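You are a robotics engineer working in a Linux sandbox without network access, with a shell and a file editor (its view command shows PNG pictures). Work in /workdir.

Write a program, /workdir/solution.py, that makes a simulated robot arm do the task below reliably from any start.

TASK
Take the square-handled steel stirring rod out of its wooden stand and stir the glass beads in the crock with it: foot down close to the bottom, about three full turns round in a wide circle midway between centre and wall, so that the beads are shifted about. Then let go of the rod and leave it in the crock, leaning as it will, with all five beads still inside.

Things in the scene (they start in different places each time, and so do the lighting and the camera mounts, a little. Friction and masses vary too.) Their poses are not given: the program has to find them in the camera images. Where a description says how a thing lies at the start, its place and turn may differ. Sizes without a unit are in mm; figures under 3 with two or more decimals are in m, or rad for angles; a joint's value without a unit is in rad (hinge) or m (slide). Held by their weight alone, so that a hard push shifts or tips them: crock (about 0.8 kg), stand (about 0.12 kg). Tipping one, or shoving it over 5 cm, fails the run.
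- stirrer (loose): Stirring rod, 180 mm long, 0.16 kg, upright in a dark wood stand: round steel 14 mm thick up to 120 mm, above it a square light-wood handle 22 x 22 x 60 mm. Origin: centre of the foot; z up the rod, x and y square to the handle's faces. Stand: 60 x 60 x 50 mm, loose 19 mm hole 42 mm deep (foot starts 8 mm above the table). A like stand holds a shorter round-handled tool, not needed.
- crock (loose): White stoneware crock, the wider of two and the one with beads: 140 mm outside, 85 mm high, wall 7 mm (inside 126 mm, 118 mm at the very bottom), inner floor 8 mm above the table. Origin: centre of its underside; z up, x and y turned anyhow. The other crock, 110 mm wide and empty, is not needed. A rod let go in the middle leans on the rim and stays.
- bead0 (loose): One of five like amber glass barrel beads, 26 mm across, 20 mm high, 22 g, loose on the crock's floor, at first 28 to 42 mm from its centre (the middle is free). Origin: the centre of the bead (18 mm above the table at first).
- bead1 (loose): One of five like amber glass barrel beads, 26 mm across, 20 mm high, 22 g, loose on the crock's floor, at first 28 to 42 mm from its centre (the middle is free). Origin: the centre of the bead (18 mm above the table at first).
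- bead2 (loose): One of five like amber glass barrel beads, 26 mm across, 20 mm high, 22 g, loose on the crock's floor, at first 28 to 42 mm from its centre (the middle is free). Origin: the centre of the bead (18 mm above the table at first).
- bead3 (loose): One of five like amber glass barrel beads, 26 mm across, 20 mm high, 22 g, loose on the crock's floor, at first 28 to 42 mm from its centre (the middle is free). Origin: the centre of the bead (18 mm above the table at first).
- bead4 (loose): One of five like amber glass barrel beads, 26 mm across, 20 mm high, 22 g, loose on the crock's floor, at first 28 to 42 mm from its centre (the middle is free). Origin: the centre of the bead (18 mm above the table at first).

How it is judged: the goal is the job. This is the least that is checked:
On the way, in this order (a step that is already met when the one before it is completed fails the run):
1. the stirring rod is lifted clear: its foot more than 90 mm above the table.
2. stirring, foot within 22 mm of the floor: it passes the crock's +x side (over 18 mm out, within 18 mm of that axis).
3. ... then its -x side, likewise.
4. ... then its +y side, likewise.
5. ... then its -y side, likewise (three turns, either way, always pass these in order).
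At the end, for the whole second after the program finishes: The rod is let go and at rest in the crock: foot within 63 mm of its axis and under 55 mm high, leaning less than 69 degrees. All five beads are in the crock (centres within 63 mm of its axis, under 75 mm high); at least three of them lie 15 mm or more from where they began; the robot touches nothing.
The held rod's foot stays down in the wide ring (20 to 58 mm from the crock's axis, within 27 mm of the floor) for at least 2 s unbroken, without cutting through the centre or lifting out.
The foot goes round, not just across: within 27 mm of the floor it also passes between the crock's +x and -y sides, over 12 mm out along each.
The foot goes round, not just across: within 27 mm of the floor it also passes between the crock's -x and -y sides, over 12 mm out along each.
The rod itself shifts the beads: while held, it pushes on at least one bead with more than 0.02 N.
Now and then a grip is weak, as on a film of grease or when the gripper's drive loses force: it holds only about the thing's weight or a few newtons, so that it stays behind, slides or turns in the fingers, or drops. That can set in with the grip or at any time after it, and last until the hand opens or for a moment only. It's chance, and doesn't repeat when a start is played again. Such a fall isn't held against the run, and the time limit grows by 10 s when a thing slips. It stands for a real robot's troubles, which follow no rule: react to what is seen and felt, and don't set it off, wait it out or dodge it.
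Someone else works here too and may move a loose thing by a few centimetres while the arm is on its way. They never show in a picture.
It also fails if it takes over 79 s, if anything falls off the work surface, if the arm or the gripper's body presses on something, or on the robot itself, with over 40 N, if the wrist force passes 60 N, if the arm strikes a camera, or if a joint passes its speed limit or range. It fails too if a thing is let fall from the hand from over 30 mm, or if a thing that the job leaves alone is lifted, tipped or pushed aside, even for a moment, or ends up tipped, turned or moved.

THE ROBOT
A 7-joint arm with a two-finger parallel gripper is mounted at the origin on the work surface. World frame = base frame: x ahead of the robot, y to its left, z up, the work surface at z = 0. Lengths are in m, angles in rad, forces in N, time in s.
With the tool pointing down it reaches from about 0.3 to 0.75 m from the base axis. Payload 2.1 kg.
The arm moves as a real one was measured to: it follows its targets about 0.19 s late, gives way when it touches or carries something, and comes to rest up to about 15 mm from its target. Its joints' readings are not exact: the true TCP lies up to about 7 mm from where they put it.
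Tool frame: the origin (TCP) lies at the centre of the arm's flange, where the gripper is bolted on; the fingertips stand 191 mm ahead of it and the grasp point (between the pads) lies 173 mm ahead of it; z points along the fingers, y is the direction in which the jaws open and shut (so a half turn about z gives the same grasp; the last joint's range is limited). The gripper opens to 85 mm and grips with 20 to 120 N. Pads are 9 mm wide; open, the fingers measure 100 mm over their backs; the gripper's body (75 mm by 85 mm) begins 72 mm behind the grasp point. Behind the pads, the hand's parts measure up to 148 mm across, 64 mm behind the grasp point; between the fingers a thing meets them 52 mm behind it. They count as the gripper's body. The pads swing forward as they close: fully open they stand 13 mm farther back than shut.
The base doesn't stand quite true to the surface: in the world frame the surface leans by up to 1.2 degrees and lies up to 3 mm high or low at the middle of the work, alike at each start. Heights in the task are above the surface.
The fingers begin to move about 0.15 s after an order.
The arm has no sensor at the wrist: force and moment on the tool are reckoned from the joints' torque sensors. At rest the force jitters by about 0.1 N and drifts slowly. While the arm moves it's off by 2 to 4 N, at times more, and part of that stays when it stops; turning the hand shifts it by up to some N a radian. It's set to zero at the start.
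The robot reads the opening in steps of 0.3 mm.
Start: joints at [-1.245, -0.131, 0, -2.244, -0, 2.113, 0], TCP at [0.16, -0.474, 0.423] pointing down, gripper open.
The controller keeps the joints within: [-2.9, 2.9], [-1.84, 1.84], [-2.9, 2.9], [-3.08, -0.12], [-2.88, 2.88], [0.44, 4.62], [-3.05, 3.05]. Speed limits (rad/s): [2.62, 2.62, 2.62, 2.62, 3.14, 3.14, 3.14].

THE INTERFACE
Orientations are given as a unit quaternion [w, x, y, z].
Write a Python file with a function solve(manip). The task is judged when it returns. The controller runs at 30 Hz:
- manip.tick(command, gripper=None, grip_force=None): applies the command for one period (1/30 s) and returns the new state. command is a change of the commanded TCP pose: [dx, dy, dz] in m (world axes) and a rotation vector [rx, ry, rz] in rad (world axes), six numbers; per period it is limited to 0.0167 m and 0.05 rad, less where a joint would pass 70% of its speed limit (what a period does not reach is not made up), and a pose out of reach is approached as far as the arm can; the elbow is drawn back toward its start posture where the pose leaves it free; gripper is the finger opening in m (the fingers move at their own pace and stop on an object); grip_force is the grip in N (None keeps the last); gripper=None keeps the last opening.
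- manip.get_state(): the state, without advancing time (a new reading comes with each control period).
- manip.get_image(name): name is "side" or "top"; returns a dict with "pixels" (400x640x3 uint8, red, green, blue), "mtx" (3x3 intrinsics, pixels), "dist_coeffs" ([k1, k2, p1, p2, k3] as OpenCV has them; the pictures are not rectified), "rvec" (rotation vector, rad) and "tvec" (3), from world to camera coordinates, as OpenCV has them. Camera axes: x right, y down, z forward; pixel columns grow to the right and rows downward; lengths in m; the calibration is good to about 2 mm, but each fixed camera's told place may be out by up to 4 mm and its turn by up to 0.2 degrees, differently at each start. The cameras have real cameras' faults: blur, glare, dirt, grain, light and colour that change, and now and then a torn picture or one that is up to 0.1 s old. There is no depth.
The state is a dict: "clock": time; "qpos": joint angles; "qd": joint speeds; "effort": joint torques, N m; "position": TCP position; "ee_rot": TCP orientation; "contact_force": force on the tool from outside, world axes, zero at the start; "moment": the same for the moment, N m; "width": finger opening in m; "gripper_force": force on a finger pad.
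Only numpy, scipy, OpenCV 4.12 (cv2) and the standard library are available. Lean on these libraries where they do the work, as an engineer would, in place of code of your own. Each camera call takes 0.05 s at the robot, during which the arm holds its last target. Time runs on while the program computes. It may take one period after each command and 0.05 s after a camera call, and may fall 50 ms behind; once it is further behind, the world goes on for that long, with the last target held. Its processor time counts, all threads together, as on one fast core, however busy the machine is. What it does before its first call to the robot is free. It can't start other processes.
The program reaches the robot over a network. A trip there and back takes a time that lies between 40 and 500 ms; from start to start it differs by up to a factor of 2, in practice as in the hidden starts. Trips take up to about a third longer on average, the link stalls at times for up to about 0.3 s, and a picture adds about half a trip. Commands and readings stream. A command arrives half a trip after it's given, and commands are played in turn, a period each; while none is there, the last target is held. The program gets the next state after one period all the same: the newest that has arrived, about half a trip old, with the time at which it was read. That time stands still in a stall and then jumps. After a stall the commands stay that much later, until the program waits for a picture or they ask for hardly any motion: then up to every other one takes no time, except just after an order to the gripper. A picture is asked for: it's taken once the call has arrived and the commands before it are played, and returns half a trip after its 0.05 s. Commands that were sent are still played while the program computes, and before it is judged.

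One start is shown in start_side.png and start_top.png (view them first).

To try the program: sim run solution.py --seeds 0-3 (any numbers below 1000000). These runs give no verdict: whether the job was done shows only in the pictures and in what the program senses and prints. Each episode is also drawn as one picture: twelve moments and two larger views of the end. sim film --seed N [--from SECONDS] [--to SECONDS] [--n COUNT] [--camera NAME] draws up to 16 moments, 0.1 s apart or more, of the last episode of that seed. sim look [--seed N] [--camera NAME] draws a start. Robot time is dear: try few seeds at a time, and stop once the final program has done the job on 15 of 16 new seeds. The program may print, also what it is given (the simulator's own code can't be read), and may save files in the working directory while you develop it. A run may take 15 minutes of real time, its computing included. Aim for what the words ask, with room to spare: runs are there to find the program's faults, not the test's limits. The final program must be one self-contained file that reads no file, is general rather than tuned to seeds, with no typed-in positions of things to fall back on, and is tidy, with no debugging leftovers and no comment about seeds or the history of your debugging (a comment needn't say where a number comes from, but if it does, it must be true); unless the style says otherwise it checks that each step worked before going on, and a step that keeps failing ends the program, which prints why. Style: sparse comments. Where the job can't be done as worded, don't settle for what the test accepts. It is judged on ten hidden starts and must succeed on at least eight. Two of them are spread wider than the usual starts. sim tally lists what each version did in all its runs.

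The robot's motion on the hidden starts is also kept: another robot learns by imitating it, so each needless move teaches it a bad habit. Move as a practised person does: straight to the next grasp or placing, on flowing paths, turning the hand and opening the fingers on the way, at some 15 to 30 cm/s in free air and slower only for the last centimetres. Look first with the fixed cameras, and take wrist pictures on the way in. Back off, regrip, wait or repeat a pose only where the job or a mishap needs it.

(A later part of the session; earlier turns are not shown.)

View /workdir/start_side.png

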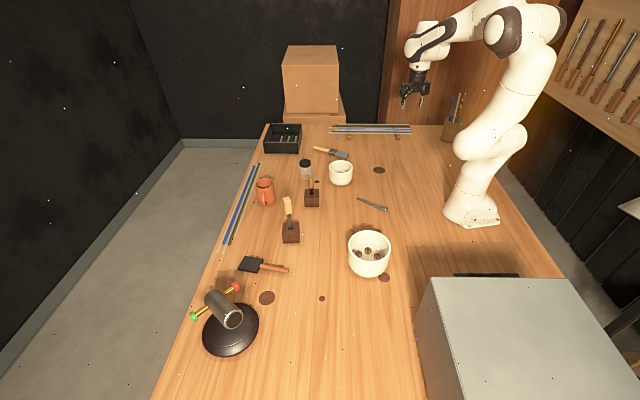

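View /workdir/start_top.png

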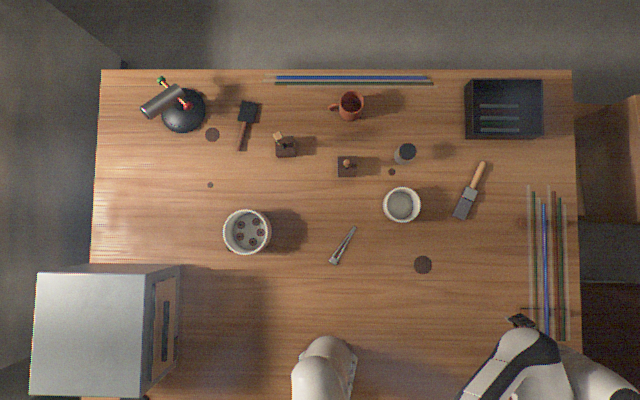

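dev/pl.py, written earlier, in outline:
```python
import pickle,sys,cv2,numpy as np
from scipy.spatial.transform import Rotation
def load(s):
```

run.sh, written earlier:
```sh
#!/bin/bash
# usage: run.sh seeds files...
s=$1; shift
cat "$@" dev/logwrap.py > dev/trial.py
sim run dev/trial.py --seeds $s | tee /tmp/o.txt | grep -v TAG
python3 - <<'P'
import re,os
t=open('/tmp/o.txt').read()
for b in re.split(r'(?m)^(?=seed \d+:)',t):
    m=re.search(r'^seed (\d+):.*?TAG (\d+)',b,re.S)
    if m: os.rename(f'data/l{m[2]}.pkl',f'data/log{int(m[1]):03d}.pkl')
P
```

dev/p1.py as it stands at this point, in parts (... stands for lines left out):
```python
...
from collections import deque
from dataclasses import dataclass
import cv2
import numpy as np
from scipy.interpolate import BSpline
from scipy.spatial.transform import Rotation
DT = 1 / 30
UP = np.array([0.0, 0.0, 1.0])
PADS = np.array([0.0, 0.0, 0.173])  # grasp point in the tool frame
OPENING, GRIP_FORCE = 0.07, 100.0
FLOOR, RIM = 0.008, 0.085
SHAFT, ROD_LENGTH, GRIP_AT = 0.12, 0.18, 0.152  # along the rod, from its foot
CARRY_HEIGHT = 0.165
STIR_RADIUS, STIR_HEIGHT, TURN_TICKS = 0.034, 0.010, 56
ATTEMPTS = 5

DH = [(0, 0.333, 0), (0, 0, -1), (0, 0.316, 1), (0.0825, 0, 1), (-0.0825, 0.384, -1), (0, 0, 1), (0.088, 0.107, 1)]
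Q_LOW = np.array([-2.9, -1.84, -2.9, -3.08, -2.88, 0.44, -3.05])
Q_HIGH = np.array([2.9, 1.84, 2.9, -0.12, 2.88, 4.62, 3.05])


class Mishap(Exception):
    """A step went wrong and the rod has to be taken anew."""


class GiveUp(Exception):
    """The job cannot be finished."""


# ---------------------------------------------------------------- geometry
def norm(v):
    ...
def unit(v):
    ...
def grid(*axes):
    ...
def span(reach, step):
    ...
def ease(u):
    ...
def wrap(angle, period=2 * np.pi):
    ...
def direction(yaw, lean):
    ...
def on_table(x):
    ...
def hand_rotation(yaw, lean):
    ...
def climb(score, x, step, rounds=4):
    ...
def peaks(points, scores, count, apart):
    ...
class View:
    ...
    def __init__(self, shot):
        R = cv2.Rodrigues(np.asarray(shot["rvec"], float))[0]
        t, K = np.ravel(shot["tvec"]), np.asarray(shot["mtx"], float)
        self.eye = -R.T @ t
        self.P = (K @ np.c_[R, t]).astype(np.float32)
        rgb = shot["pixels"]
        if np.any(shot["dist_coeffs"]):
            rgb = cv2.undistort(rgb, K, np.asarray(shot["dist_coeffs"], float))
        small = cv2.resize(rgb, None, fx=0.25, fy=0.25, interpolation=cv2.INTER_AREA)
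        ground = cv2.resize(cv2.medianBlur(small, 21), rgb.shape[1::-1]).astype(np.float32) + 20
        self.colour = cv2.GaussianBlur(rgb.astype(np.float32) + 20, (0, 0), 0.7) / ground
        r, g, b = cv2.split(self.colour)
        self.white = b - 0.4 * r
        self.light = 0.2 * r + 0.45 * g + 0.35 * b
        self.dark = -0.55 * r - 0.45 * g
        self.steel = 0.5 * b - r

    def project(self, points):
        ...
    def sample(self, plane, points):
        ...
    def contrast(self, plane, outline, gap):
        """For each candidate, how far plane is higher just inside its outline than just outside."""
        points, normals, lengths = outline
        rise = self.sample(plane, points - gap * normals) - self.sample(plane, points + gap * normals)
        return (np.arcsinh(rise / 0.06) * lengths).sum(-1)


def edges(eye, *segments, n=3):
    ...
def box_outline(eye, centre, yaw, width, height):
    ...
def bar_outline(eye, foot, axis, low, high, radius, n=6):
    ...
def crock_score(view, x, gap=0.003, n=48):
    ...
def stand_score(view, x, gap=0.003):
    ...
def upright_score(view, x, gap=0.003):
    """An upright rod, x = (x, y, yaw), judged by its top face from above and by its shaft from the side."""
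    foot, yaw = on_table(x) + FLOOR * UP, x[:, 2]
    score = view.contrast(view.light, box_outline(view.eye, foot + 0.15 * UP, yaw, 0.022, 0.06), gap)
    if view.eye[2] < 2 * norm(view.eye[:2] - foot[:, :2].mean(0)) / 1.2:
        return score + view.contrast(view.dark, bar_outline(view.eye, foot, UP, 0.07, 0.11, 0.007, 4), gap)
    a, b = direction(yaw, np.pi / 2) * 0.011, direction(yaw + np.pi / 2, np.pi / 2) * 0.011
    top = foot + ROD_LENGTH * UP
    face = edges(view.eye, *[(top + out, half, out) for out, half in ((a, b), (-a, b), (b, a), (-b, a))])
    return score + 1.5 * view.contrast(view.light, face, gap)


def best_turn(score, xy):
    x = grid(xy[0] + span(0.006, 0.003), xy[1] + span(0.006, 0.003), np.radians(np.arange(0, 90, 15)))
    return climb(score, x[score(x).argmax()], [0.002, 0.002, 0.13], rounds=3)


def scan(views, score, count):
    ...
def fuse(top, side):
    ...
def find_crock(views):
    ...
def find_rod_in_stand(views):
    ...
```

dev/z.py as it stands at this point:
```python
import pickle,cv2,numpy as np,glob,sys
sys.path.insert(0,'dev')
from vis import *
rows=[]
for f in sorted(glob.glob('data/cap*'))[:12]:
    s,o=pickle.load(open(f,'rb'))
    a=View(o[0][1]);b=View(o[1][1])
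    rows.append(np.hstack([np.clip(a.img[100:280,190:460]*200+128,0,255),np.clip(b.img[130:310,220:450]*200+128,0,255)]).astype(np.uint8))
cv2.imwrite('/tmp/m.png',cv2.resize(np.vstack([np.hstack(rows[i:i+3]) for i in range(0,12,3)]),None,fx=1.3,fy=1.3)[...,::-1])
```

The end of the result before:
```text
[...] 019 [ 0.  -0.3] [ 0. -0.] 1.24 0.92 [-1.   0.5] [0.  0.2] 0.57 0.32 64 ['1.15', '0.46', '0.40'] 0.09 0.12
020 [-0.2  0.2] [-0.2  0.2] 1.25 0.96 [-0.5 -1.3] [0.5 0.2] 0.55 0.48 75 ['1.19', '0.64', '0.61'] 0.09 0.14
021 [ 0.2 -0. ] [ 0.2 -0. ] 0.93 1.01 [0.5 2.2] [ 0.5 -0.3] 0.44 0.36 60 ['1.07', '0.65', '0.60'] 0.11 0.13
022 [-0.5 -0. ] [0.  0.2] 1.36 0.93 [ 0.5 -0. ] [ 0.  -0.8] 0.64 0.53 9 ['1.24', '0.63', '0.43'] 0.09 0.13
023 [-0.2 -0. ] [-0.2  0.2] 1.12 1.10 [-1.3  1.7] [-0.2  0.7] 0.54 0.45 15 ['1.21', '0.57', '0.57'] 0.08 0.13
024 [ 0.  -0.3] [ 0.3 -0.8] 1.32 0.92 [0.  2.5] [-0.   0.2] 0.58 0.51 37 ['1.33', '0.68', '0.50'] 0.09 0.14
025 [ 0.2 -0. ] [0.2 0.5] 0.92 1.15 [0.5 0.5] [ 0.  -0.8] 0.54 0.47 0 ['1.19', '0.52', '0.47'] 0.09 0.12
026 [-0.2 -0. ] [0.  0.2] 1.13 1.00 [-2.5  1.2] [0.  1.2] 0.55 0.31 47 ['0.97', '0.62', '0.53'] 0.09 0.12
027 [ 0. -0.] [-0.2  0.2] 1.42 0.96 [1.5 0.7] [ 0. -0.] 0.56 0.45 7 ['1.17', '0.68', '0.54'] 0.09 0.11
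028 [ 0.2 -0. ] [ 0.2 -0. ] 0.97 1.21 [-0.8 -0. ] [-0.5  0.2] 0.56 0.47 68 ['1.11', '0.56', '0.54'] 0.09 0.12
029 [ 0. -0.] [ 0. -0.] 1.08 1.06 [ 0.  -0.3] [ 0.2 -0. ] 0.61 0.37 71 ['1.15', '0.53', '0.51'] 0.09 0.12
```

```bash
cd /workdir; python3 - <<'E'
s=open('dev/p1.py').read()
s=s[:s.index('def fuse(')]
s=s.replace('''class Mishap(Exception):
    """A step went wrong and the rod has to be taken anew."""
''','''class Missed(Exception):
    """The rod stayed in its stand."""


class Lost(Exception):
    """The rod is not in the hand, and its place is not known."""


class Slipped(Exception):
    """The rod is down in the crock and still between the fingers, but badly held."""


class OffCentre(Exception):
    """The crock is no longer where the stirring was done."""
''')
s=s.replace('''        self.steel = 0.5 * b - r
''','''        self.steel = cv2.merge([self.dark, 0.5 * b - r])
        self.wood = cv2.merge([self.light, r - b])
        self.overhead = R[2, 2] < -0.9
''')
s=s.replace('''        return (np.arcsinh(rise''','''        if rise.ndim == 3:
            rise = np.maximum(rise[..., 0], rise[..., 1])
        return (np.arcsinh(rise''')
s=s.replace("if view.eye[2] < 2 * norm(view.eye[:2] - foot[:, :2].mean(0)) / 1.2:","if not view.overhead:")
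s=s.replace('''def best_turn(''','''def end_outline(eye, centre, outward, radius):
    return edges(eye, (centre, unit(np.cross(outward, eye - centre)) * radius, outward))


def rod_score(view, foot, axis, gap=0.003):
    """The rod in any pose, its handle taken as round."""
    eye, neck = view.eye, foot + SHAFT * axis
    bulge = np.abs((unit(eye - neck) * axis).sum(-1, keepdims=True))
    sine = np.sqrt(np.maximum(1 - bulge ** 2, 0.1))
    reach = axis * bulge / sine
    steel = [bar_outline(eye, foot, axis, 0.0, 0.11, 0.007, 10), end_outline(eye, foot - 0.007 * reach, -axis, 0.007)]
    wood = [bar_outline(eye, foot, axis, SHAFT, ROD_LENGTH, 0.0125, 5),
            end_outline(eye, neck - 0.011 * reach, -axis, 0.011),
            end_outline(eye, foot + ROD_LENGTH * axis + 0.011 * reach, axis, 0.011)]
    return (sum(view.contrast(view.steel, outline, gap) for outline in steel)
            + sum(view.contrast(view.wood, outline, gap) for outline in wood))


def best_turn(''')
open('dev/a.py','w').write(s)
E
cat > dev/b.py <<'E'
@dataclass
class Sighting:
    """A thing's place on the table from both cameras, and the side camera's own fit of it."""
    xy: np.ndarray
    side_xy: np.ndarray
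    side_score: float
    yaw: float = 0.0

    @classmethod
    def fuse(cls, fits):
        (top, top_score), (side, side_score) = fits
        share = np.array([1.0, 0.35]) * max(side_score, 0.01) ** 2
        share /= share + max(top_score, 0.01) ** 2
        return cls(top[:2] + share * (side[:2] - top[:2]), side[:2], side_score, top[2] if len(top) > 2 else 0.0)

    def moved_to(self, side_xy):
        self.xy, self.side_xy = self.xy + side_xy - self.side_xy, side_xy


def cameras_agree(fits, least):
    (top, top_score), (side, side_score) = fits
    return top_score + side_score > least and np.all(np.abs(top[:2] - side[:2]) < [0.018, 0.028])


def find_crock(views):
    xy = next(scan(views, lambda view, x: crock_score(view, x, 0.006, 20), 1))
    fits = [climb(lambda x: crock_score(view, x), xy, [0.004, 0.004]) for view in views]
    return Sighting.fuse(fits) if cameras_agree(fits, 1.0) else None


def stand_around(view, xy):
    return np.max([stand_score(view, np.c_[xy, np.full(len(xy), yaw)], 0.004) for yaw in (0, 0.52, 1.05)], 0)


def fit_upright(view, xy):
    return best_turn(lambda x: upright_score(view, x, 0.0025), xy)


def find_rod_in_stand(views):
    def total(fits):
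        return sum(s + 0.3 * stand_around(view, x[None, :2])[0] for view, (x, s) in zip(views, fits))

    places = scan(views, lambda view, x: upright_score(view, x, 0.005) + 0.3 * stand_score(view, x, 0.008), 3)
    fits = max(([fit_upright(view, xy) for view in views] for xy in places), key=total)
    return Sighting.fuse(fits) if cameras_agree(fits, 0.5) else None


def refind_crock(view, crock):
    x = crock.side_xy + grid(span(0.07, 0.007), span(0.07, 0.007))
    return climb(lambda x: crock_score(view, x), x[crock_score(view, x, 0.005, 24).argmax()], [0.004, 0.004])


def refind_rod(view, rod):
    x = np.r_[rod.side_xy, rod.yaw] + grid(span(0.07, 0.005), span(0.07, 0.007), [0.0])
    scores = upright_score(view, x, 0.004) + 0.3 * stand_score(view, x, 0.008)
    fits = [fit_upright(view, xy) for xy in peaks(x[:, :2], scores, 2, 0.025)]
    x, score = max(fits, key=lambda fit: fit[1] + 0.3 * stand_around(view, fit[0][None, :2])[0])
    return x[:2], score


def find_loose_rod(views, before, near):
    """Foot and axis of a rod that stands, leans or lies with its foot at about table height."""
    changes = []
    for view, old in zip(views, before):
        change = cv2.GaussianBlur(view.colour - old.colour, (0, 0), 1.3)
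        changes.append(np.minimum(np.abs(change).sum(-1), 0.6))
    feet = grid(near[0] + span(0.24, 0.008), near[1] + span(0.24, 0.008), [0.009]).astype(np.float32)
    axes = np.vstack([direction(np.linspace(0, 2 * np.pi, 1 + int(60 * np.sin(lean)), endpoint=False), lean)
                      for lean in np.radians([0, 7, 27, 35, 43, 51, 59, 68, 78, 89])]).astype(np.float32)
    hint = sum(view.sample(change, feet + h * axes[:, None])
               for view, change in zip(views, changes) for h in (0.02, 0.065, 0.11, 0.14, 0.17))
    a, f = np.unravel_index(np.argpartition(-hint.ravel(), 6000)[:6000], hint.shape)

    def novelty(foot, axis, gap):
        return sum(rod_score(view, foot, axis, gap) - 0.7 * np.maximum(rod_score(old, foot, axis, gap), 0)
                   for view, old in zip(views, before))

    def refine(ends):
        middle, axis = (ends[:3] + ends[3:]) / 2, unit(ends[3:] - ends[:3])
        across = np.linalg.svd(axis[None])[2][1:]

        def pose(x):
            turned = unit(axis + x[:, 3:] @ across)
            return middle + x[:, :3] - turned * ROD_LENGTH / 2, turned

        def score(x):
            foot, turned = pose(x)
            return sum(rod_score(view, foot, turned) for view in views) - 10 * np.maximum(np.abs(foot[:, 2] - 0.009) - 0.004, 0)

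        x, _ = climb(score, np.zeros(5), [0.004, 0.004, 0.004, 0.05, 0.05], rounds=3)
        foot, turned = pose(x[None])
        return novelty(foot, turned, 0.003)[0], foot[0], turned[0]

    ends = np.c_[feet[f], feet[f] + ROD_LENGTH * axes[a]]
    return max(map(refine, peaks(ends, novelty(feet[f], axes[a], 0.005), 6, 0.025)), key=lambda fit: fit[0])


# ---------------------------------------------------------------- arm

def kinematics(q):
    T, frames = np.eye(4), []
    for (a, d, sa), c, s in zip(DH, np.cos(q), np.sin(q)):
        ca = 1 - abs(sa)
        T = T @ [[c, -s, 0, a], [s * ca, c * ca, -sa, -sa * d], [s * sa, c * sa, ca, ca * d], [0, 0, 0, 1]]
        frames.append(T)
    axes, origins = np.array(frames)[:, :3, 2], np.array(frames)[:, :3, 3]
    return T[:3, 3], T[:3, :3], np.vstack([np.cross(axes, T[:3, 3] - origins).T, axes.T])


def rehearse(q, start, end):
    """Joint angles after moving the pads from one pose to another, and a cost for the move."""
    steps = 3 + int(np.abs(end - start) @ [8, 8, 8, 2.5, 3])
    cost = 0.0
    for u in np.minimum(np.arange(1, steps + 3) / steps, 1):
        pose = start + u * (end - start)
        goal = hand_rotation(*pose[3:])
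        p, R, J = kinematics(q)
        error = np.r_[pose[:3] - goal.apply(PADS) - p, cv2.Rodrigues(goal.as_matrix() @ R.T)[0].ravel()]
        inverse = J.T @ np.linalg.inv(J @ J.T + 1e-4 * np.eye(6))
        dq = inverse @ error - 0.3 * (np.eye(7) - inverse @ J)[:, 2] * q[2]
        q = q + dq
        room = np.minimum(q - Q_LOW, Q_HIGH - q) - [0.3, 0.3, 0.3, 0.2, 0.3, 0.3, 0.2]
        cost += norm(dq) + 100 * max(0, -room.min()) + 20 * max(0, q[3] + 0.9)
    return q, cost + 1000 * max(0, norm(error) - 0.005)


class Arm:
    """Leads a point fixed in the hand (the tip) through poses (x, y, z, yaw, lean)."""

    def __init__(self, manip):
        self.manip = manip
        self.state = manip.get_state()
        self.sent = self.hand()
        self.tip = PADS
        self.pose = np.r_[self.tip_position(), self.hand_angles()[0], 0.0]
        self.bias, self.error = np.zeros(3), np.zeros(3)
        self.lag = 9
        self.wanted = deque([self.sent] * 40, 40)
        self.lifts = deque([0.0], 30)
        self.heights = deque([self.state["position"][2]], 4)
        self.order = {}

    def hand(self):
        return np.array(self.state["position"]), Rotation.from_quat(np.roll(self.state["ee_rot"], -1))

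    def hand_angles(self):
        return self.hand()[1].as_euler("ZYX")[:2]

    def tip_position(self):
        p, R = self.hand()
        return p + R.apply(self.tip)

    def set_tip(self, tip):
        self.pose[:3] += hand_rotation(*self.pose[3:]).apply(tip - self.tip)
        self.tip = tip

    def grip(self, opening):
        self.order = {"gripper": opening, "grip_force": GRIP_FORCE}

    def pushed_up(self):
        return self.lifts[-1] - np.percentile(self.lifts, 25)

    def step(self, pose=None, gain=(2.0, 2.0, 2.0), extra=0.0):
        """One period; what the arm falls short of its earlier targets is slowly added to the next ones."""
        if pose is not None:
            self.pose = np.array(pose, float)
        R = hand_rotation(*self.pose[3:])
        flange = self.pose[:3] - R.apply(self.tip)
        self.wanted.append((flange, R))
        target = flange + self.bias + extra
        self.state = self.manip.tick(np.r_[target - self.sent[0], (R * self.sent[1].inv()).as_rotvec()], **self.order)
        self.sent, self.order = (target, R), {}
        self.lifts.append(self.state["contact_force"][2])
        self.heights.append(self.state["position"][2])

        due, after = (p + turn.apply(self.tip) for p, turn in (self.wanted[-self.lag], self.wanted[1 - self.lag]))
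        self.error = due - self.tip_position()
        velocity = (after - due) / DT
        across = self.error - velocity * (velocity @ self.error) / (velocity @ velocity + 0.02 ** 2)
        calm = 1 / (1 + velocity @ velocity / 0.12 ** 2)
        self.bias = np.clip(self.bias + np.multiply(gain, across) * calm * DT, -0.03, 0.03)

    def glide(self, *corners, speed=0.28, ramp=0.5, watch=None):
        """One smooth move that rounds off the corners and ends at the last of them."""
        corners = np.array([self.pose, *corners])
        k = min(2, len(corners) - 1)
        knots = np.r_[[0] * k, np.linspace(0, 1, len(corners) - k + 1), [1] * k]
        curve, u = BSpline(knots, corners, k), np.linspace(0, 1, 200)
        poses = curve(u)
        flanges = poses[:, :3] - hand_rotation_all(poses).apply(self.tip)
        lengths = [norm(np.diff(v, axis=0)) for v in (poses[:, :3], flanges, 0.25 * poses[:, 3:])]
        distance = np.r_[0, np.cumsum(np.max(lengths, 0) + 1e-9)]
        duration = distance[-1] / speed + ramp
        t = np.arange(DT / 2, duration, DT)
        progress = np.cumsum(ease(t / ramp) * ease((duration - t) / ramp))
        for pose in curve(np.interp(progress / progress[-1] * distance[-1], distance, u)):
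            self.step(pose)
            if watch:
                watch()

    def look(self, name):
        self.clock = self.state["clock"]
        shot = self.manip.get_image(name)
        self.state = self.manip.get_state()
        waited = self.state["clock"] - self.clock
        self.wanted.extend([self.wanted[-1]] * int(np.clip(waited / DT, 3, 30)))
        self.waited = waited
        return View(shot)


def hand_rotation_all(poses):
    return Rotation.from_euler("ZYX", np.c_[poses[:, 3:], np.full(len(poses), np.pi)])


# ---------------------------------------------------------------- the job

class Job:
    def __init__(self, manip):
        self.arm = Arm(manip)
        self.skew = 0.0  # the rod's lean less the hand's
        self.offset = np.zeros(2)  # from the crock as seen to its middle as the arm reckons it
        self.floor = FLOOR

    def say(self, text):
        print(f"{self.arm.state['clock']:5.1f} s  {text}")

    def run(self):
        self.survey()
        take = self.take_from_stand
        for _ in range(ATTEMPTS):
            try:
                take()
                self.touch_floor()
                self.stir()
                self.set_down()
                return self.let_go()
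            except (Missed, Lost, Slipped, OffCentre) as mishap:
                self.say(mishap)
                last = mishap
                take = {Missed: self.take_from_stand, Lost: self.retrieve,
                        Slipped: self.regrip, OffCentre: self.recentre}[type(mishap)]
        raise GiveUp(f"{ATTEMPTS} attempts failed; in the last, {last}")

    def survey(self):
        waits = []
        for _ in range(4):
            self.first_views = []
            for name in ("top", "side"):
                self.first_views.append(self.arm.look(name))
                waits.append(self.arm.waited)
            self.crock, self.rod = find_crock(self.first_views), find_rod_in_stand(self.first_views)
            if self.crock and self.rod:
                self.arm.lag = int(np.clip(round((0.19 + min(waits) - 0.01) / DT), 7, 24))
                return self.say(f"rod at {self.rod.xy.round(3)}, crock at {self.crock.xy.round(3)}")
        raise GiveUp("the rod or the crock cannot be found in the pictures")

    def follow(self, thing, refind):
        """Update a thing's place from the side camera; a shift counts once two pictures show it."""
        seen = thing.side_xy
        for _ in range(3):
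            view = self.arm.look("side")
            xy, score = refind(view, thing)
            NOTE('follow', xy - thing.side_xy, score, thing.side_score)
            if score < 0.5 * thing.side_score:
                continue
            if norm(xy - thing.side_xy) < 0.005:
                return view
            if norm(xy - seen) < 0.005:
                self.say(f"moved by {(xy - thing.side_xy).round(3)}")
                thing.moved_to(xy)
                return view
            seen = xy
        return None

    # Taking the rod

    def take_from_stand(self):
        arm = self.arm
        arm.set_tip(PADS)
        arm.grip(OPENING)
        yaw = wrap(self.rod.yaw, np.pi / 2)
        hover = np.r_[self.rod.xy, FLOOR + ROD_LENGTH + 0.055, yaw, 0.0]
        far = norm(hover[:2] - arm.pose[:2]) > 0.1
        arm.glide(hover + [0, 0, 0.04 * far, 0, 0], hover)
        if not self.follow(self.rod, refind_rod):
            raise Lost("the rod is not seen in its stand")
        foot = np.r_[self.rod.xy, FLOOR]
        self.grasp(foot, UP, GRIP_AT, yaw, 0.0, Missed)
        self.carry(yaw, in_stand=True)

    def grasp(self, foot, axis, along, yaw, lean, mishap, approach=()):
        arm = self.arm
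        point = foot + along * axis
        point[2] = max(point[2], 0.018)
        goal = np.r_[point, yaw, lean]

        def blocked():
            if arm.pushed_up() > 14:
                arm.glide(arm.pose + np.r_[0.06 * direction(yaw, lean), 0, 0])
                raise mishap("the hand met something on its way to the handle")

        if not len(approach):
            approach = [goal + [0, 0, 0.6 * (arm.pose[2] - goal[2]), 0, 0]]
        arm.glide(*approach, goal, speed=0.2 if len(approach) == 1 else 0.28, ramp=0.45, watch=blocked)
        for _ in range(arm.lag + 12):
            if norm(arm.tip_position()[:2] - point[:2]) < 0.006:
                break
            arm.step()
        arm.grip(0.0)
        widths = deque([1.0], 4)
        for _ in range(60):
            arm.step()
            widths.append(arm.state["width"])
            if widths[-1] < 0.012 or (widths[-1] < 0.04 and np.ptp(widths) < 0.0005 and not self.stalled()):
                break
        if not 0.016 < arm.state["width"] < 0.034:
            raise mishap(f"the fingers closed to {arm.state['width'] * 1000:.0f} mm, not on the handle")
        if self.grip_is_weak():
            raise mishap("the grip has no force")
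        p, R = arm.hand()
        NOTE('grasp', R.inv().apply(point - p) - PADS, arm.state['width'])
        in_hand = R.inv().apply(axis)
        self.skew = np.arctan2(in_hand[0], -in_hand[2])
        arm.set_tip(R.inv().apply(foot - p) * [1, 0, 1])

    def stalled(self):
        same, self.last_clock = self.arm.state["clock"] == getattr(self, "last_clock", None), self.arm.state["clock"]
        return same

    def grip_is_weak(self):
        return self.arm.state["gripper_force"] < 0.15 * GRIP_FORCE

    def check_held(self):
        if self.arm.state["width"] < 0.011:
            raise Lost("the rod has left the fingers")

    def carry(self, yaw, in_stand=False):
        arm = self.arm
        start = arm.pose.copy()
        end = np.r_[self.crock.xy, RIM + 0.035, yaw, -self.skew]
        top = CARRY_HEIGHT + 0.012
        corners = [np.r_[start[:2], 0.06, start[3:]], np.r_[start[:2], top, start[3:]], np.r_[end[:2], top, end[3:]], end]
        try:
            arm.glide(*corners, watch=self.check_held)
            self.check_over_crock()
        except Lost:
            self.dropped_at = arm.tip_position()[:2]
            self.brake()
            if in_stand and norm(self.dropped_at - start[:2]) < 0.03:
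                raise Missed("the rod stayed behind") from None
            raise

    def brake(self):
        arm = self.arm
        velocity = arm.wanted[-1][0] - arm.wanted[-2][0]
        for share in np.linspace(0.85, 0, 6):
            arm.step(arm.pose + np.r_[share * velocity, 0, 0])

    def see_rod_in_hand(self, view):
        """Fit how the rod has turned and slid in the fingers; returns that and its sideways shift in the picture."""
        arm = self.arm
        p, R = arm.hand()
        sideways = unit(np.cross(UP, view.eye - arm.tip_position()))
        axis = np.array([np.sin(self.skew), 0, -np.cos(self.skew)])
        reach = (PADS - arm.tip) @ axis
        pivot = arm.tip + reach * axis

        def in_hand(x):
            axes = direction(0.0, np.pi - self.skew - x[:, 0])
            return pivot - (reach + x[:, 1:2]) * axes, axes

        def score(x, gap=0.003):
            feet, axes = in_hand(x)
            doubt = np.abs(x) @ [0.25, 1.0, 4.0]
            return rod_score(view, p + R.apply(feet) + x[:, 2:] * sideways, R.apply(axes), gap) - doubt

        x = grid(span(0.5, 0.05), np.arange(-0.024, 0.045, 0.008), span(0.008, 0.004))
        x, fit = climb(score, x[score(x, 0.004).argmax()], [0.025, 0.004, 0.002], rounds=3)
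        feet, _ = in_hand(x[None])
        NOTE('inhand', x, fit, p + R.apply(feet[0]) + x[2] * sideways, R.apply(in_hand(x[None])[1][0]))
        turn, slide = x[:2]
        shift = (R.apply(feet[0] - arm.tip) @ sideways) + x[2]
        if fit < 0.1:
            return 0.0, 0.0, None
        if abs(turn) > 0.07 or abs(slide) > 0.012:
            self.skew += turn
            arm.set_tip(feet[0])
            return turn, slide, x[2] * sideways[:2]
        return 0.0, 0.0, shift * sideways[:2]

    def check_over_crock(self):
        view = self.follow(self.crock, refind_crock)
        if not view:
            raise GiveUp("the crock is no longer seen")
        self.check_held()
        _, _, shift = self.see_rod_in_hand(view)
        if shift is not None:
            sideways = unit(np.cross(UP, view.eye - np.r_[self.crock.xy, 0]))[:2]
            self.offset = sideways * np.clip((self.crock.side_xy - self.crock.xy - shift) @ sideways, -0.01, 0.01)
        NOTE('offset', self.offset)

    # Stirring

    def middle(self):
        return self.crock.xy + self.offset

    def lower(self, xy, slack):
        """Bring the foot down at xy until it bears on something; returns the height of that."""
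        arm = self.arm
        start, end = arm.pose.copy(), np.r_[xy, 0.0, arm.pose[3], -self.skew]
        aside = norm(end[:2] - start[:2]) + 0.3 * abs(end[4] - start[4])
        ticks = 8 + aside / (0.1 * DT)
        z = start[2]
        for i in range(300):
            speed = min(0.2 * ease((i + 1) / 9), 0.035 + 5 * max(z - self.floor - 0.014, 0))
            if aside > 0.015 and i < ticks and z < self.floor + 0.06:
                speed = 0.0
            z -= speed * DT
            pose = start + ease((i + 1) / ticks) * (end - start)
            pose[2] = z
            arm.step(pose, gain=(2, 2, 0))
            self.check_held()
            height = arm.tip_position()[2]
            if arm.pushed_up() > (5 if np.ptp(arm.heights) < 0.0012 else 12):
                NOTE('touch', height, self.floor)
                return height
            if height < self.floor - slack or z < self.floor - 0.05:
                self.ease_off(height)
                raise Slipped("the rod gives way in the fingers")
        raise GiveUp("the rod does not reach the crock's floor")

    def ease_off(self, height):
        arm = self.arm
        arm.glide_z = None
        start = arm.pose.copy()
        for u in ease(np.arange(1, 7) / 6):
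            arm.step(start + [0, 0, u * (height - start[2]), 0, 0], gain=0)

    def touch_floor(self):
        arm = self.arm
        for aside in [(0, 0), (0, 0.016), (-0.014, -0.008), (0.014, -0.008), (0, -0.025)]:
            height = self.lower(self.middle() + aside, 0.014)
            if height > FLOOR + 0.012:
                self.ease_off(height)
                self.see_rod_in_hand(arm.look("side"))
                height = arm.tip_position()[2]
            if height <= FLOOR + 0.012:
                self.floor = height
                return
            self.say("the foot has come down on a bead")
            arm.glide(np.r_[arm.pose[:2], height + 0.008, arm.pose[3:]], ramp=0.25)
        raise GiveUp("no free place for the foot is found on the crock's floor")

    def stir(self):
        """Spiral out, go round clockwise and spiral in; each turn corrects the errors of the one before."""
        arm = self.arm
        start, bias = arm.pose.copy(), arm.bias.copy()
        centre = np.r_[self.middle(), self.floor + STIR_HEIGHT, start[3:]]
        ramp, total = int(0.36 * TURN_TICKS), int(3.6 * TURN_TICKS)
        outward = direction(-2 * np.pi * np.arange(TURN_TICKS) / TURN_TICKS, np.pi / 2)
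        learned, spread = np.zeros((TURN_TICKS, 3)), np.hanning(9) / np.hanning(9).sum()
        track, weak = [], 0
        i = 0
        while i < total:
            i += 1
            size = ease(i / ramp) * ease((total - i) / ramp)
            pose = start + ease(i / 10) * (centre - start)
            pose[:3] += size * STIR_RADIUS * outward[i % TURN_TICKS]
            arm.bias[:2] = bias[:2] - ease(i / ramp) * np.clip(bias[:2], -0.012, 0.012)
            arm.step(pose, gain=0, extra=size * learned[i % TURN_TICKS])
            self.check_held()
            weak = weak + 1 if self.grip_is_weak() else 0
            if weak == 10:
                total = min(total, i + ramp)
                self.weak = True
            seen = i + 1 - arm.lag
            if ramp <= seen <= total - ramp:
                radial = outward[seen % TURN_TICKS]
                error = radial * (radial @ arm.error) + UP * arm.error[2]
                learned[(seen + np.arange(-4, 5)) % TURN_TICKS] += 0.7 * np.outer(spread, error)
                np.clip(learned, -0.008, 0.008, out=learned)
            track.append(arm.tip_position() - np.r_[self.middle(), self.floor])
        NOTE('track', np.array(track))
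        self.stirred_at = self.crock.xy.copy()
        self.turns, (self.narrowest, self.widest) = count_turns(np.array(track))

    def set_down(self):
        arm = self.arm
        self.ease_off(self.lower(self.middle(), 0.005))
        view = self.follow(self.crock, refind_crock) or arm.look("side")
        turn, slide, _ = self.see_rod_in_hand(view)
        if abs(turn) > 0.1 or self.grip_is_weak():
            raise Slipped(f"the rod has turned {np.degrees(abs(turn)):.0f} degrees in the fingers")
        if norm(self.crock.xy - self.stirred_at) > 0.012:
            raise OffCentre("the crock has shifted")
        if self.turns < 2.7:
            raise OffCentre(f"the foot went round only {self.turns:.1f} times")
        self.say(f"stirred {self.turns:.1f} turns, {self.narrowest * 1000:.0f} to {self.widest * 1000:.0f} mm from the middle")

    def open_hand(self):
        arm = self.arm
        arm.grip(OPENING)
        for _ in range(45):
            arm.step(gain=0)
            if arm.state["width"] > 0.04:
                return
        raise GiveUp("the fingers do not open")

    def let_go(self):
        arm = self.arm
        self.open_hand()
        foot = arm.tip_position()
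        arm.set_tip(PADS)
        arm.glide(arm.pose + np.r_[0.04 * direction(*arm.pose[3:]) + 0.05 * UP, 0, 0], speed=0.2, ramp=0.4)
        for _ in range(arm.lag):
            arm.step(gain=0)
        view = arm.look("side")
        self.say("the rod is left in the crock")

    # Recovery

    def recentre(self):
        arm = self.arm
        arm.glide(arm.pose + [0, 0, 0.006, 0, 0], np.r_[self.middle(), self.floor + STIR_HEIGHT, arm.pose[3], -self.skew], speed=0.12)

    def regrip(self):
        """Stand the rod upright on its foot, open the fingers and take it again."""
        arm = self.arm
        self.see_rod_in_hand(arm.look("side"))
        self.check_held()
        foot = np.r_[arm.tip_position()[:2], self.floor]
        if abs(arm.pose[4] + self.skew) > 0.04:
            arm.glide(np.r_[arm.pose[:4], -self.skew], speed=0.15)
        self.open_hand()
        arm.set_tip(PADS)
        self.grasp(foot, UP, GRIP_AT, *arm.pose[3:], Lost)
        self.recentre()

    def retrieve(self):
        arm = self.arm
        near = getattr(self, "dropped_at", arm.tip_position()[:2])
        self.open_hand()
        arm.set_tip(PADS)
        here = arm.pose.copy()
        high = max(here[2], 0.28)
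        arm.glide(np.r_[here[:2], high, here[3:]], np.r_[0.27, np.clip(here[1], -0.2, 0.2), high, here[3], 0.0])
        for _ in range(arm.lag):
            arm.step()
        views = [arm.look(name) for name in ("top", "side")]
        NOTE('near', near)
        fit, foot, axis = find_loose_rod(views, self.first_views, near)
        NOTE('loose', fit, foot, axis)
        raise GiveUp(f"{fit} {foot} {axis}")


def count_turns(track):
    """Turns in the longest unbroken stretch of a foot's track that is wide and low, and the radii between its ends."""
    radius = norm(track[:, :2])
    good = (radius > 0.022) & (radius < 0.05) & (track[:, 2] < 0.019)
    runs = [run for run in np.split(np.arange(len(track)), np.flatnonzero(np.diff(good)) + 1) if good[run[0]]]
    if not runs:
        return 0.0, (0.0, 0.0)
    run = max(runs, key=len)
    angle = np.unwrap(np.arctan2(track[run, 1], track[run, 0]))
    inner = radius[run[8:-8]] if len(run) > 16 else radius[run]
    return abs(angle[-1] - angle[0]) / (2 * np.pi), (inner.min(), inner.max())


def solve(manip):
    try:
        Job(manip).run()
    except GiveUp as reason:
        print(f"Gave up: {reason}")
E
cat > dev/notes.py <<'E'
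import sys,numpy as np
sys.path.insert(0,'dev')
from pl import *
np.set_printoptions(precision=1,suppress=True,linewidth=200)
for s in sys.argv[1:]:
    L,D=load(s);t=0;print('seed',s)
    for l in L:
        if l[0]!='n': t=l[3]['clock'];continue
        k=l[1]
        if k=='follow': print('  %.1f follow'%t,l[2]*1e3,'%.2f/%.2f'%l[3:5])
        elif k=='grasp': print('  %.1f grasp'%t,l[2]*1e3,'w %.1f'%(l[3]*1e3))
        elif k=='inhand': print('  %.1f inhand'%t,l[2]*[57.3,1e3,1e3],'%.2f'%l[3])
        elif k=='touch': print('  %.1f touch %.1f exp %.1f'%(t,l[2]*1e3,l[3]*1e3))
        elif k=='offset': print('  %.1f offset'%t,l[2]*1e3)
        elif k=='loose': print('  %.1f loose %.2f'%(t,l[2]),l[3]*1e3,l[4]*100)
        elif k=='track':
            T=l[2]*1e3;r=np.hypot(*T[:,:2].T)
            print('  %.1f track'%t,*['r %.0f-%.0f z %.0f-%.0f |'%(r[a:a+54].min(),r[a:a+54].max(),T[a:a+54,2].min(),T[a:a+54,2].max()) for a in (29,83,137) if a<len(T)])
E
dev/run.sh 2-4 dev/a.py dev/b.py; python3 dev/notes.py 2 3 4; python3 dev/pl.py 3 9
```

View /tmp/p.png

```text
seed 2: ran (19.69 s, 0.21 s of it while the program computed)
  peaks (forces smoothed over 0.04 s; joint_speed as a share of its limit): {'wrist_N': 7.29, 'joint_speed': 0.28}
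  printed:
      0.2 s  rod at [ 0.671 -0.013], crock at [0.48  0.236]
     16.8 s  stirred 3.2 turns, 28 to 41 mm from the middle
     18.4 s  the rod is left in the crock
seed 3: ran (21.27 s, 0.23 s of it while the program computed)
  peaks (forces smoothed over 0.04 s; joint_speed as a share of its limit): {'wrist_N': 6.54, 'joint_speed': 0.37}
  printed:
      0.3 s  rod at [0.704 0.147], crock at [ 0.41  -0.342]
     18.3 s  moved by [0.    0.008]
     18.3 s  stirred 3.1 turns, 28 to 41 mm from the middle
     19.9 s  the rod is left in the crock
seed 4: ran (19.77 s, 0.23 s of it while the program computed)
  peaks (forces smoothed over 0.04 s; joint_speed as a share of its limit): {'wrist_N': 7.38, 'joint_speed': 0.31}
  printed:
      0.3 s  rod at [ 0.693 -0.057], crock at [0.502 0.132]
     16.8 s  stirred 3.2 turns, 26 to 39 mm from the middle
     18.4 s  the rod is left in the crock
seed 2 drawn, picture: /workdir/pics/film_37_2.png
seed 3 drawn, picture: /workdir/pics/film_37_3.png
seed 4 drawn, picture: /workdir/pics/film_37_4.png
3 run
seed 2
  3.5 follow [0. 0.] 0.51/0.52
  5.1 grasp [ 1.  -1.6 -1.4] w 20.0
  7.4 follow [0. 0.] 1.19/1.22
  7.4 inhand [ 1.8  0.  -6.5] 0.61
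  7.4 offset [-2.9  0.2]
  9.1 touch 4.3 exp 8.0
  15.8 track r 28-38 z 5-15 | r 28-41 z 7-14 | r 30-39 z 8-12 |
  16.4 touch 4.2 exp 4.3
  16.8 follow [-4.5  1. ] 1.11/1.22
  16.8 inhand [ 2.5  0.  -4.5] 0.66
seed 3
  4.1 follow [0. 1.] 0.56/0.58
  5.6 grasp [ 0.  -0.1 -1. ] w 20.0
  8.8 follow [-0.5  0. ] 0.87/0.89
  8.8 inhand [ 0. -9.  0.] 0.71
  8.8 offset [-1.2  0.1]
  10.4 touch 11.3 exp 8.0
  17.1 track r 28-41 z 3-14 | r 31-39 z 5-13 | r 31-38 z 8-11 |
  17.8 touch 11.1 exp 11.3
  18.1 follow [0. 8.] 0.85/0.89
  18.3 follow [0. 8.] 0.85/0.89
  18.3 inhand [ 1.8 -4.  -0.5] 0.65
seed 4
  3.6 follow [0. 0.] 0.44/0.47
  5.1 grasp [ 0.2 -1.  -1. ] w 20.0
  7.3 follow [0. 0.] 1.05/1.10
  7.3 inhand [ 0.4 -6.  -8. ] 0.58
  7.3 offset [-6.2  0.3]
  9.0 touch 4.6 exp 8.0
  15.7 track r 26-37 z 4-14 | r 31-39 z 8-13 | r 30-37 z 8-12 |
  16.4 touch 4.6 exp 4.6
  16.8 follow [ 0.5 -2.5] 1.02/1.10
  16.8 inhand [ 2.5 -2.  -5.5] 0.49
```

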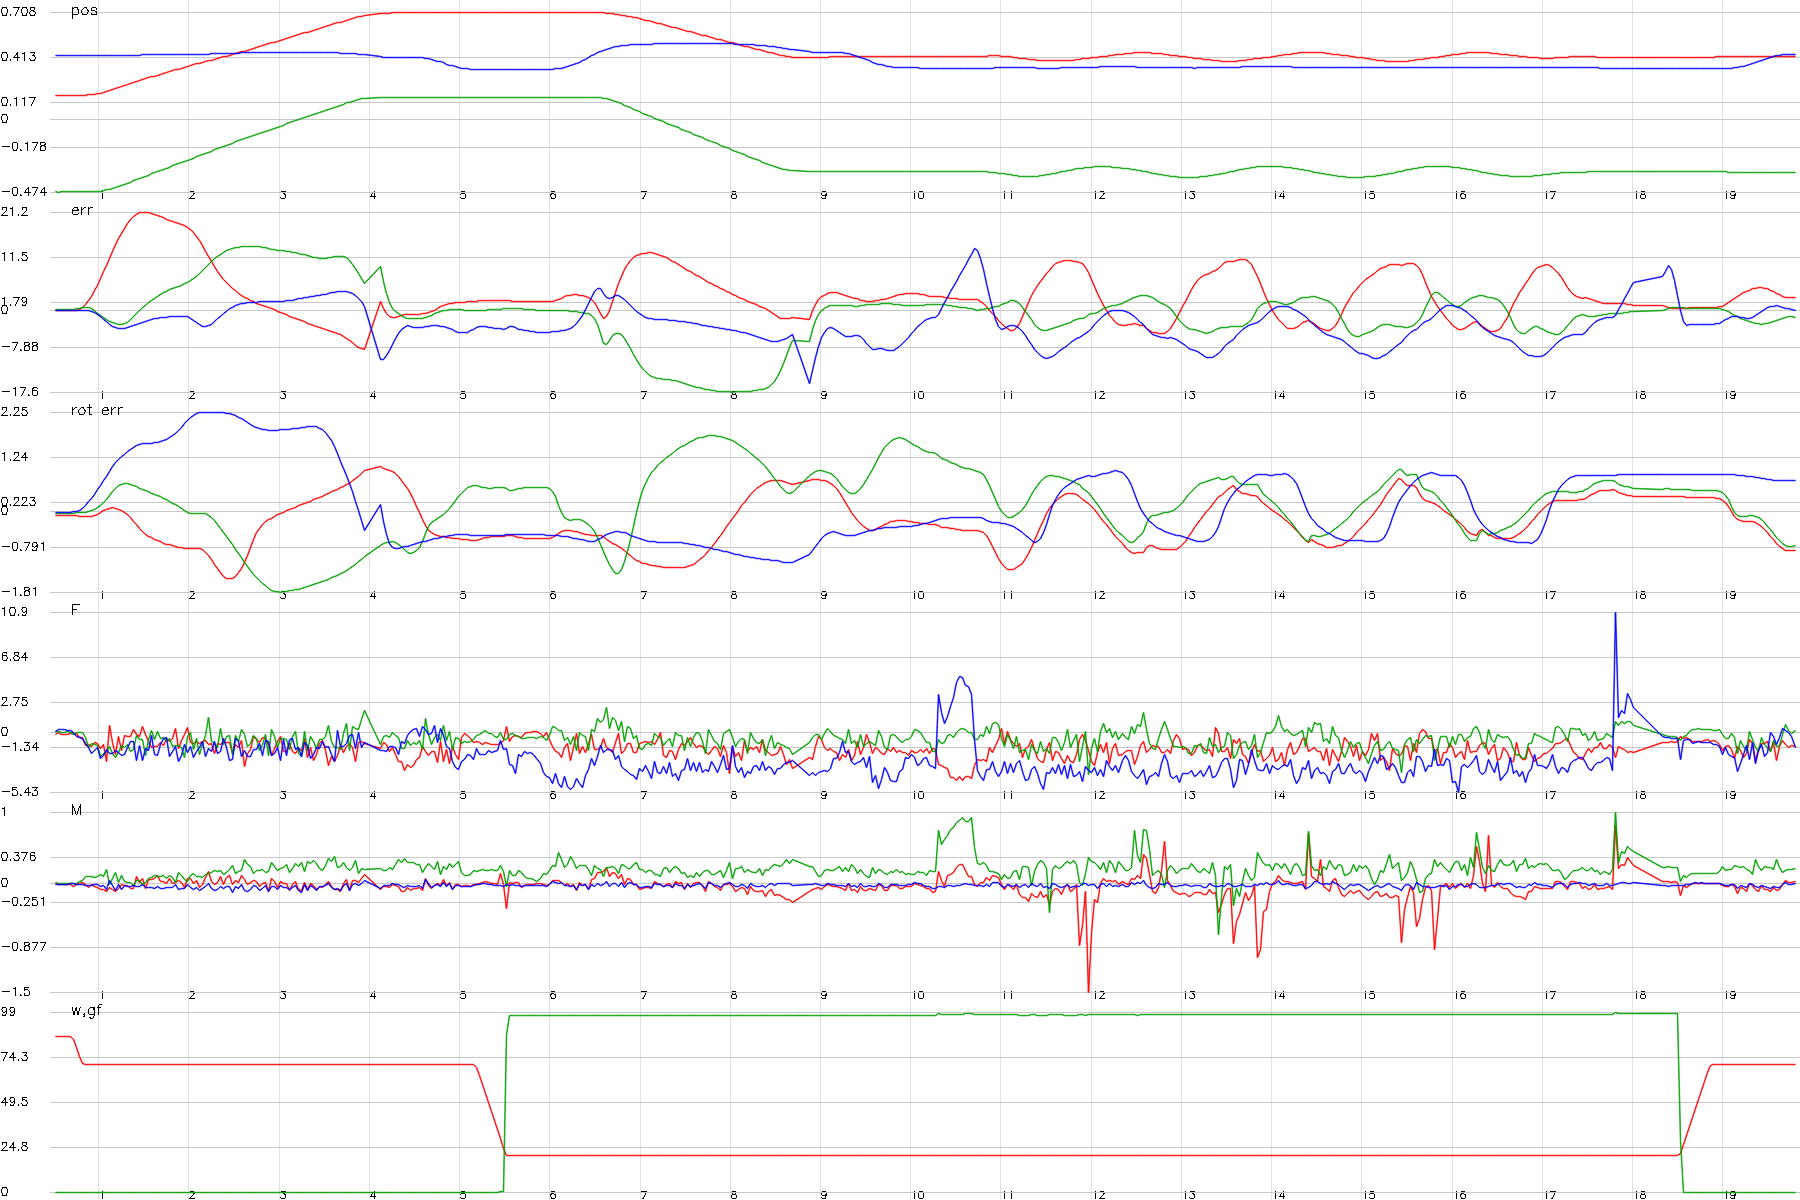

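```bash
cd /workdir; cat > dev/h_drop.py <<'E'

_H={'n':0,'done':0}
def HOOK(manip,log,g,f):
    st=manip.get_state()
    if 'at' not in _H:
        h=int(abs([l for l in log if l[0]=='i'][0][2]['tvec'][0])*1e7)
        _H['at']=AT[0]+h%(AT[1]-AT[0])
    if st['width']<0.03 or _H['n']: _H['n']+=1
    if _H['n']==_H['at']: print('INJECT drop',_H['at'],st['clock']); return 0.03,f
    if _H['n']==_H['at']+7: return 0.0,100.
    return g,f
E
echo "AT=(22,62)" > dev/at.py
dev/run.sh 5-12 dev/a.py dev/b.py dev/at.py dev/h_drop.py | grep -v -e drawn -e printed
cat > dev/lo.py <<'E'
import sys,cv2,numpy as np,time
sys.path.insert(0,'dev')
from pl import load
exec(open(sys.argv[1]).read() if sys.argv[1]!='ab' else open('dev/a.py').read()+open('dev/b.py').read())
np.set_printoptions(precision=2,suppress=True,linewidth=200)
tiles=[]
for s in sys.argv[2:]:
    L,D=load(s)
    I=[l[2] for l in L if l[0]=='i'];ks=[i for i,l in enumerate(L) if l[0]=='n' and l[1]=='near']
    for k in ks:
        near=L[k][2];sh=[L[k-2][2],L[k-1][2]];V=[View(x) for x in sh];B=[View(x) for x in I[:2]]
        t=time.process_time();fit,foot,axis=find_loose_rod(V,B,near)[:3];print(s,'%.2f'%fit,foot*1e3,axis,'lean %.0f'%np.degrees(np.arccos(axis[2])),'%.2fs'%(time.process_time()-t))
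        row=[]
        for v,x in zip(V,sh):
            rgb=cv2.undistort(x['pixels'],x['mtx'],x['dist_coeffs'])
            u=np.clip(v.project(foot+axis*.09).astype(int)-52,0,[530,290]);im=cv2.resize(rgb[u[1]:u[1]+104,u[0]:u[0]+104],None,fx=3,fy=3,interpolation=cv2.INTER_CUBIC)
            for p in v.project(foot+np.outer([0,.06,.12,.15,.18],axis)): cv2.circle(im,tuple(((p-u+.5)*3).astype(int).tolist()),1,(0,255,0),-1)
            cv2.putText(im,s,(3,14),0,.5,(255,255,255));row.append(im)
        tiles.append(np.hstack(row))
while len(tiles)%3: tiles.append(tiles[0]*0)
cv2.imwrite('/tmp/m.png',np.vstack([np.hstack(tiles[i:i+3]) for i in range(0,len(tiles),3)])[...,::-1])
E
OMP_NUM_THREADS=1 python3 dev/lo.py ab 5 6 7 8 9 10 11 12
```

View /tmp/m.png

```text
seed 5: ran (12.0 s, 1.17 s of it while the program computed)
  peaks (forces smoothed over 0.04 s; joint_speed as a share of its limit): {'wrist_N': 2.99, 'joint_speed': 0.34}
      0.2 s  rod at [0.558 0.142], crock at [ 0.546 -0.123]
    INJECT drop 39 6.3417
      7.1 s  the rod has left the fingers
    Gave up: 0.9180080066023372 [0.56307652 0.10188827 0.00639023] [ 0.40479422 -0.91092057  0.07978319]
seed 6: ran (11.87 s, 1.12 s of it while the program computed)
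  peaks (forces smoothed over 0.04 s; joint_speed as a share of its limit): {'wrist_N': 3.37, 'joint_speed': 0.34}
      0.3 s  rod at [ 0.653 -0.155], crock at [0.427 0.29 ]
    INJECT drop 54 6.5833
      7.4 s  the rod has left the fingers
    Gave up: 0.8161371241520681 [0.53063529 0.11029677 0.00746932] [-0.1539946   0.98775741  0.02491923]
seed 7: ran (12.16 s, 1.41 s of it while the program computed)
  peaks (forces smoothed over 0.04 s; joint_speed as a share of its limit): {'wrist_N': 3.15, 'joint_speed': 0.32}
      0.3 s  rod at [0.662 0.034], crock at [ 0.496 -0.301]
    INJECT drop 38 6.35
      7.2 s  the rod has left the fingers
    Gave up: 1.3789993332501094 [ 0.60258753 -0.13947008  0.00362899] [-0.99849141  0.          0.0549081 ]
seed 8: ran (11.6 s, 1.39 s of it while the program computed)
  peaks (forces smoothed over 0.04 s; joint_speed as a share of its limit): {'wrist_N': 3.18, 'joint_speed': 0.33}
      0.2 s  rod at [0.64  0.123], crock at [0.419 0.186]
    INJECT drop 29 6.1583
      7.0 s  the rod has left the fingers
    Gave up: 1.3461158024902216 [0.59237469 0.15257401 0.01085186] [-0.66671654  0.74335242  0.0540022 ]
seed 9: ran (25.68 s, 0.19 s of it while the program computed)
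  peaks (forces smoothed over 0.04 s; joint_speed as a share of its limit): {'wrist_N': 7.43, 'joint_speed': 0.33}
      0.2 s  rod at [ 0.67  -0.017], crock at [ 0.508 -0.133]
    INJECT drop 22 5.55
      6.3 s  the rod stayed behind
      7.6 s  moved by [0.006 0.   ]
      9.1 s  the fingers closed to 10 mm, not on the handle
     10.1 s  moved by [-0.015  0.003]
     22.9 s  moved by [-0.001 -0.006]
     22.9 s  stirred 3.1 turns, 27 to 38 mm from the middle
     24.4 s  the rod is left in the crock
seed 10: ran (11.16 s, 0.88 s of it while the program computed)
  peaks (forces smoothed over 0.04 s; joint_speed as a share of its limit): {'wrist_N': 3.59, 'joint_speed': 0.33}
      0.2 s  rod at [ 0.573 -0.098], crock at [0.547 0.222]
    INJECT drop 43 5.7917
      6.6 s  the rod has left the fingers
    Gave up: 0.9004055353840035 [0.58459073 0.0284582  0.00473532] [-0.68673908  0.72565375  0.04261546]
seed 11: ran (10.88 s, 1.08 s of it while the program computed)
  peaks (forces smoothed over 0.04 s; joint_speed as a share of its limit): {'wrist_N': 3.52, 'joint_speed': 0.32}
      0.2 s  rod at [0.539 0.011], crock at [0.369 0.289]
    INJECT drop 37 5.9417
      6.7 s  the rod has left the fingers
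    Gave up: 0.9639733730427664 [0.48611477 0.13259282 0.00583913] [0.44036542 0.89730548 0.03035096]
seed 12: ran (11.61 s, 1.09 s of it while the program computed)
  peaks (forces smoothed over 0.04 s; joint_speed as a share of its limit): {'wrist_N': 3.4, 'joint_speed': 0.29}
      0.3 s  rod at [0.532 0.136], crock at [ 0.379 -0.251]
    INJECT drop 45 6.6833
      7.5 s  the rod has left the fingers
    Gave up: 1.2702087400932522 [ 0.45962542 -0.04643752  0.00527906] [-0.94594281 -0.30746312  0.10324064]
8 run
5 0.92 [563.08 101.89   6.39] [ 0.4  -0.91  0.08] lean 85 1.02s
6 0.82 [530.64 110.3    7.47] [-0.15  0.99  0.02] lean 89 1.26s
7 1.38 [ 602.59 -139.47    3.63] [-1.    0.    0.05] lean 87 1.30s
8 1.35 [592.37 152.57  10.85] [-0.67  0.74  0.05] lean 87 1.12s
10 0.90 [584.59  28.46   4.74] [-0.69  0.73  0.04] lean 88 1.22s
11 0.96 [486.11 132.59   5.84] [0.44 0.9  0.03] lean 88 1.02s
12 1.27 [459.63 -46.44   5.28] [-0.95 -0.31  0.1 ] lean 84 0.93s
```

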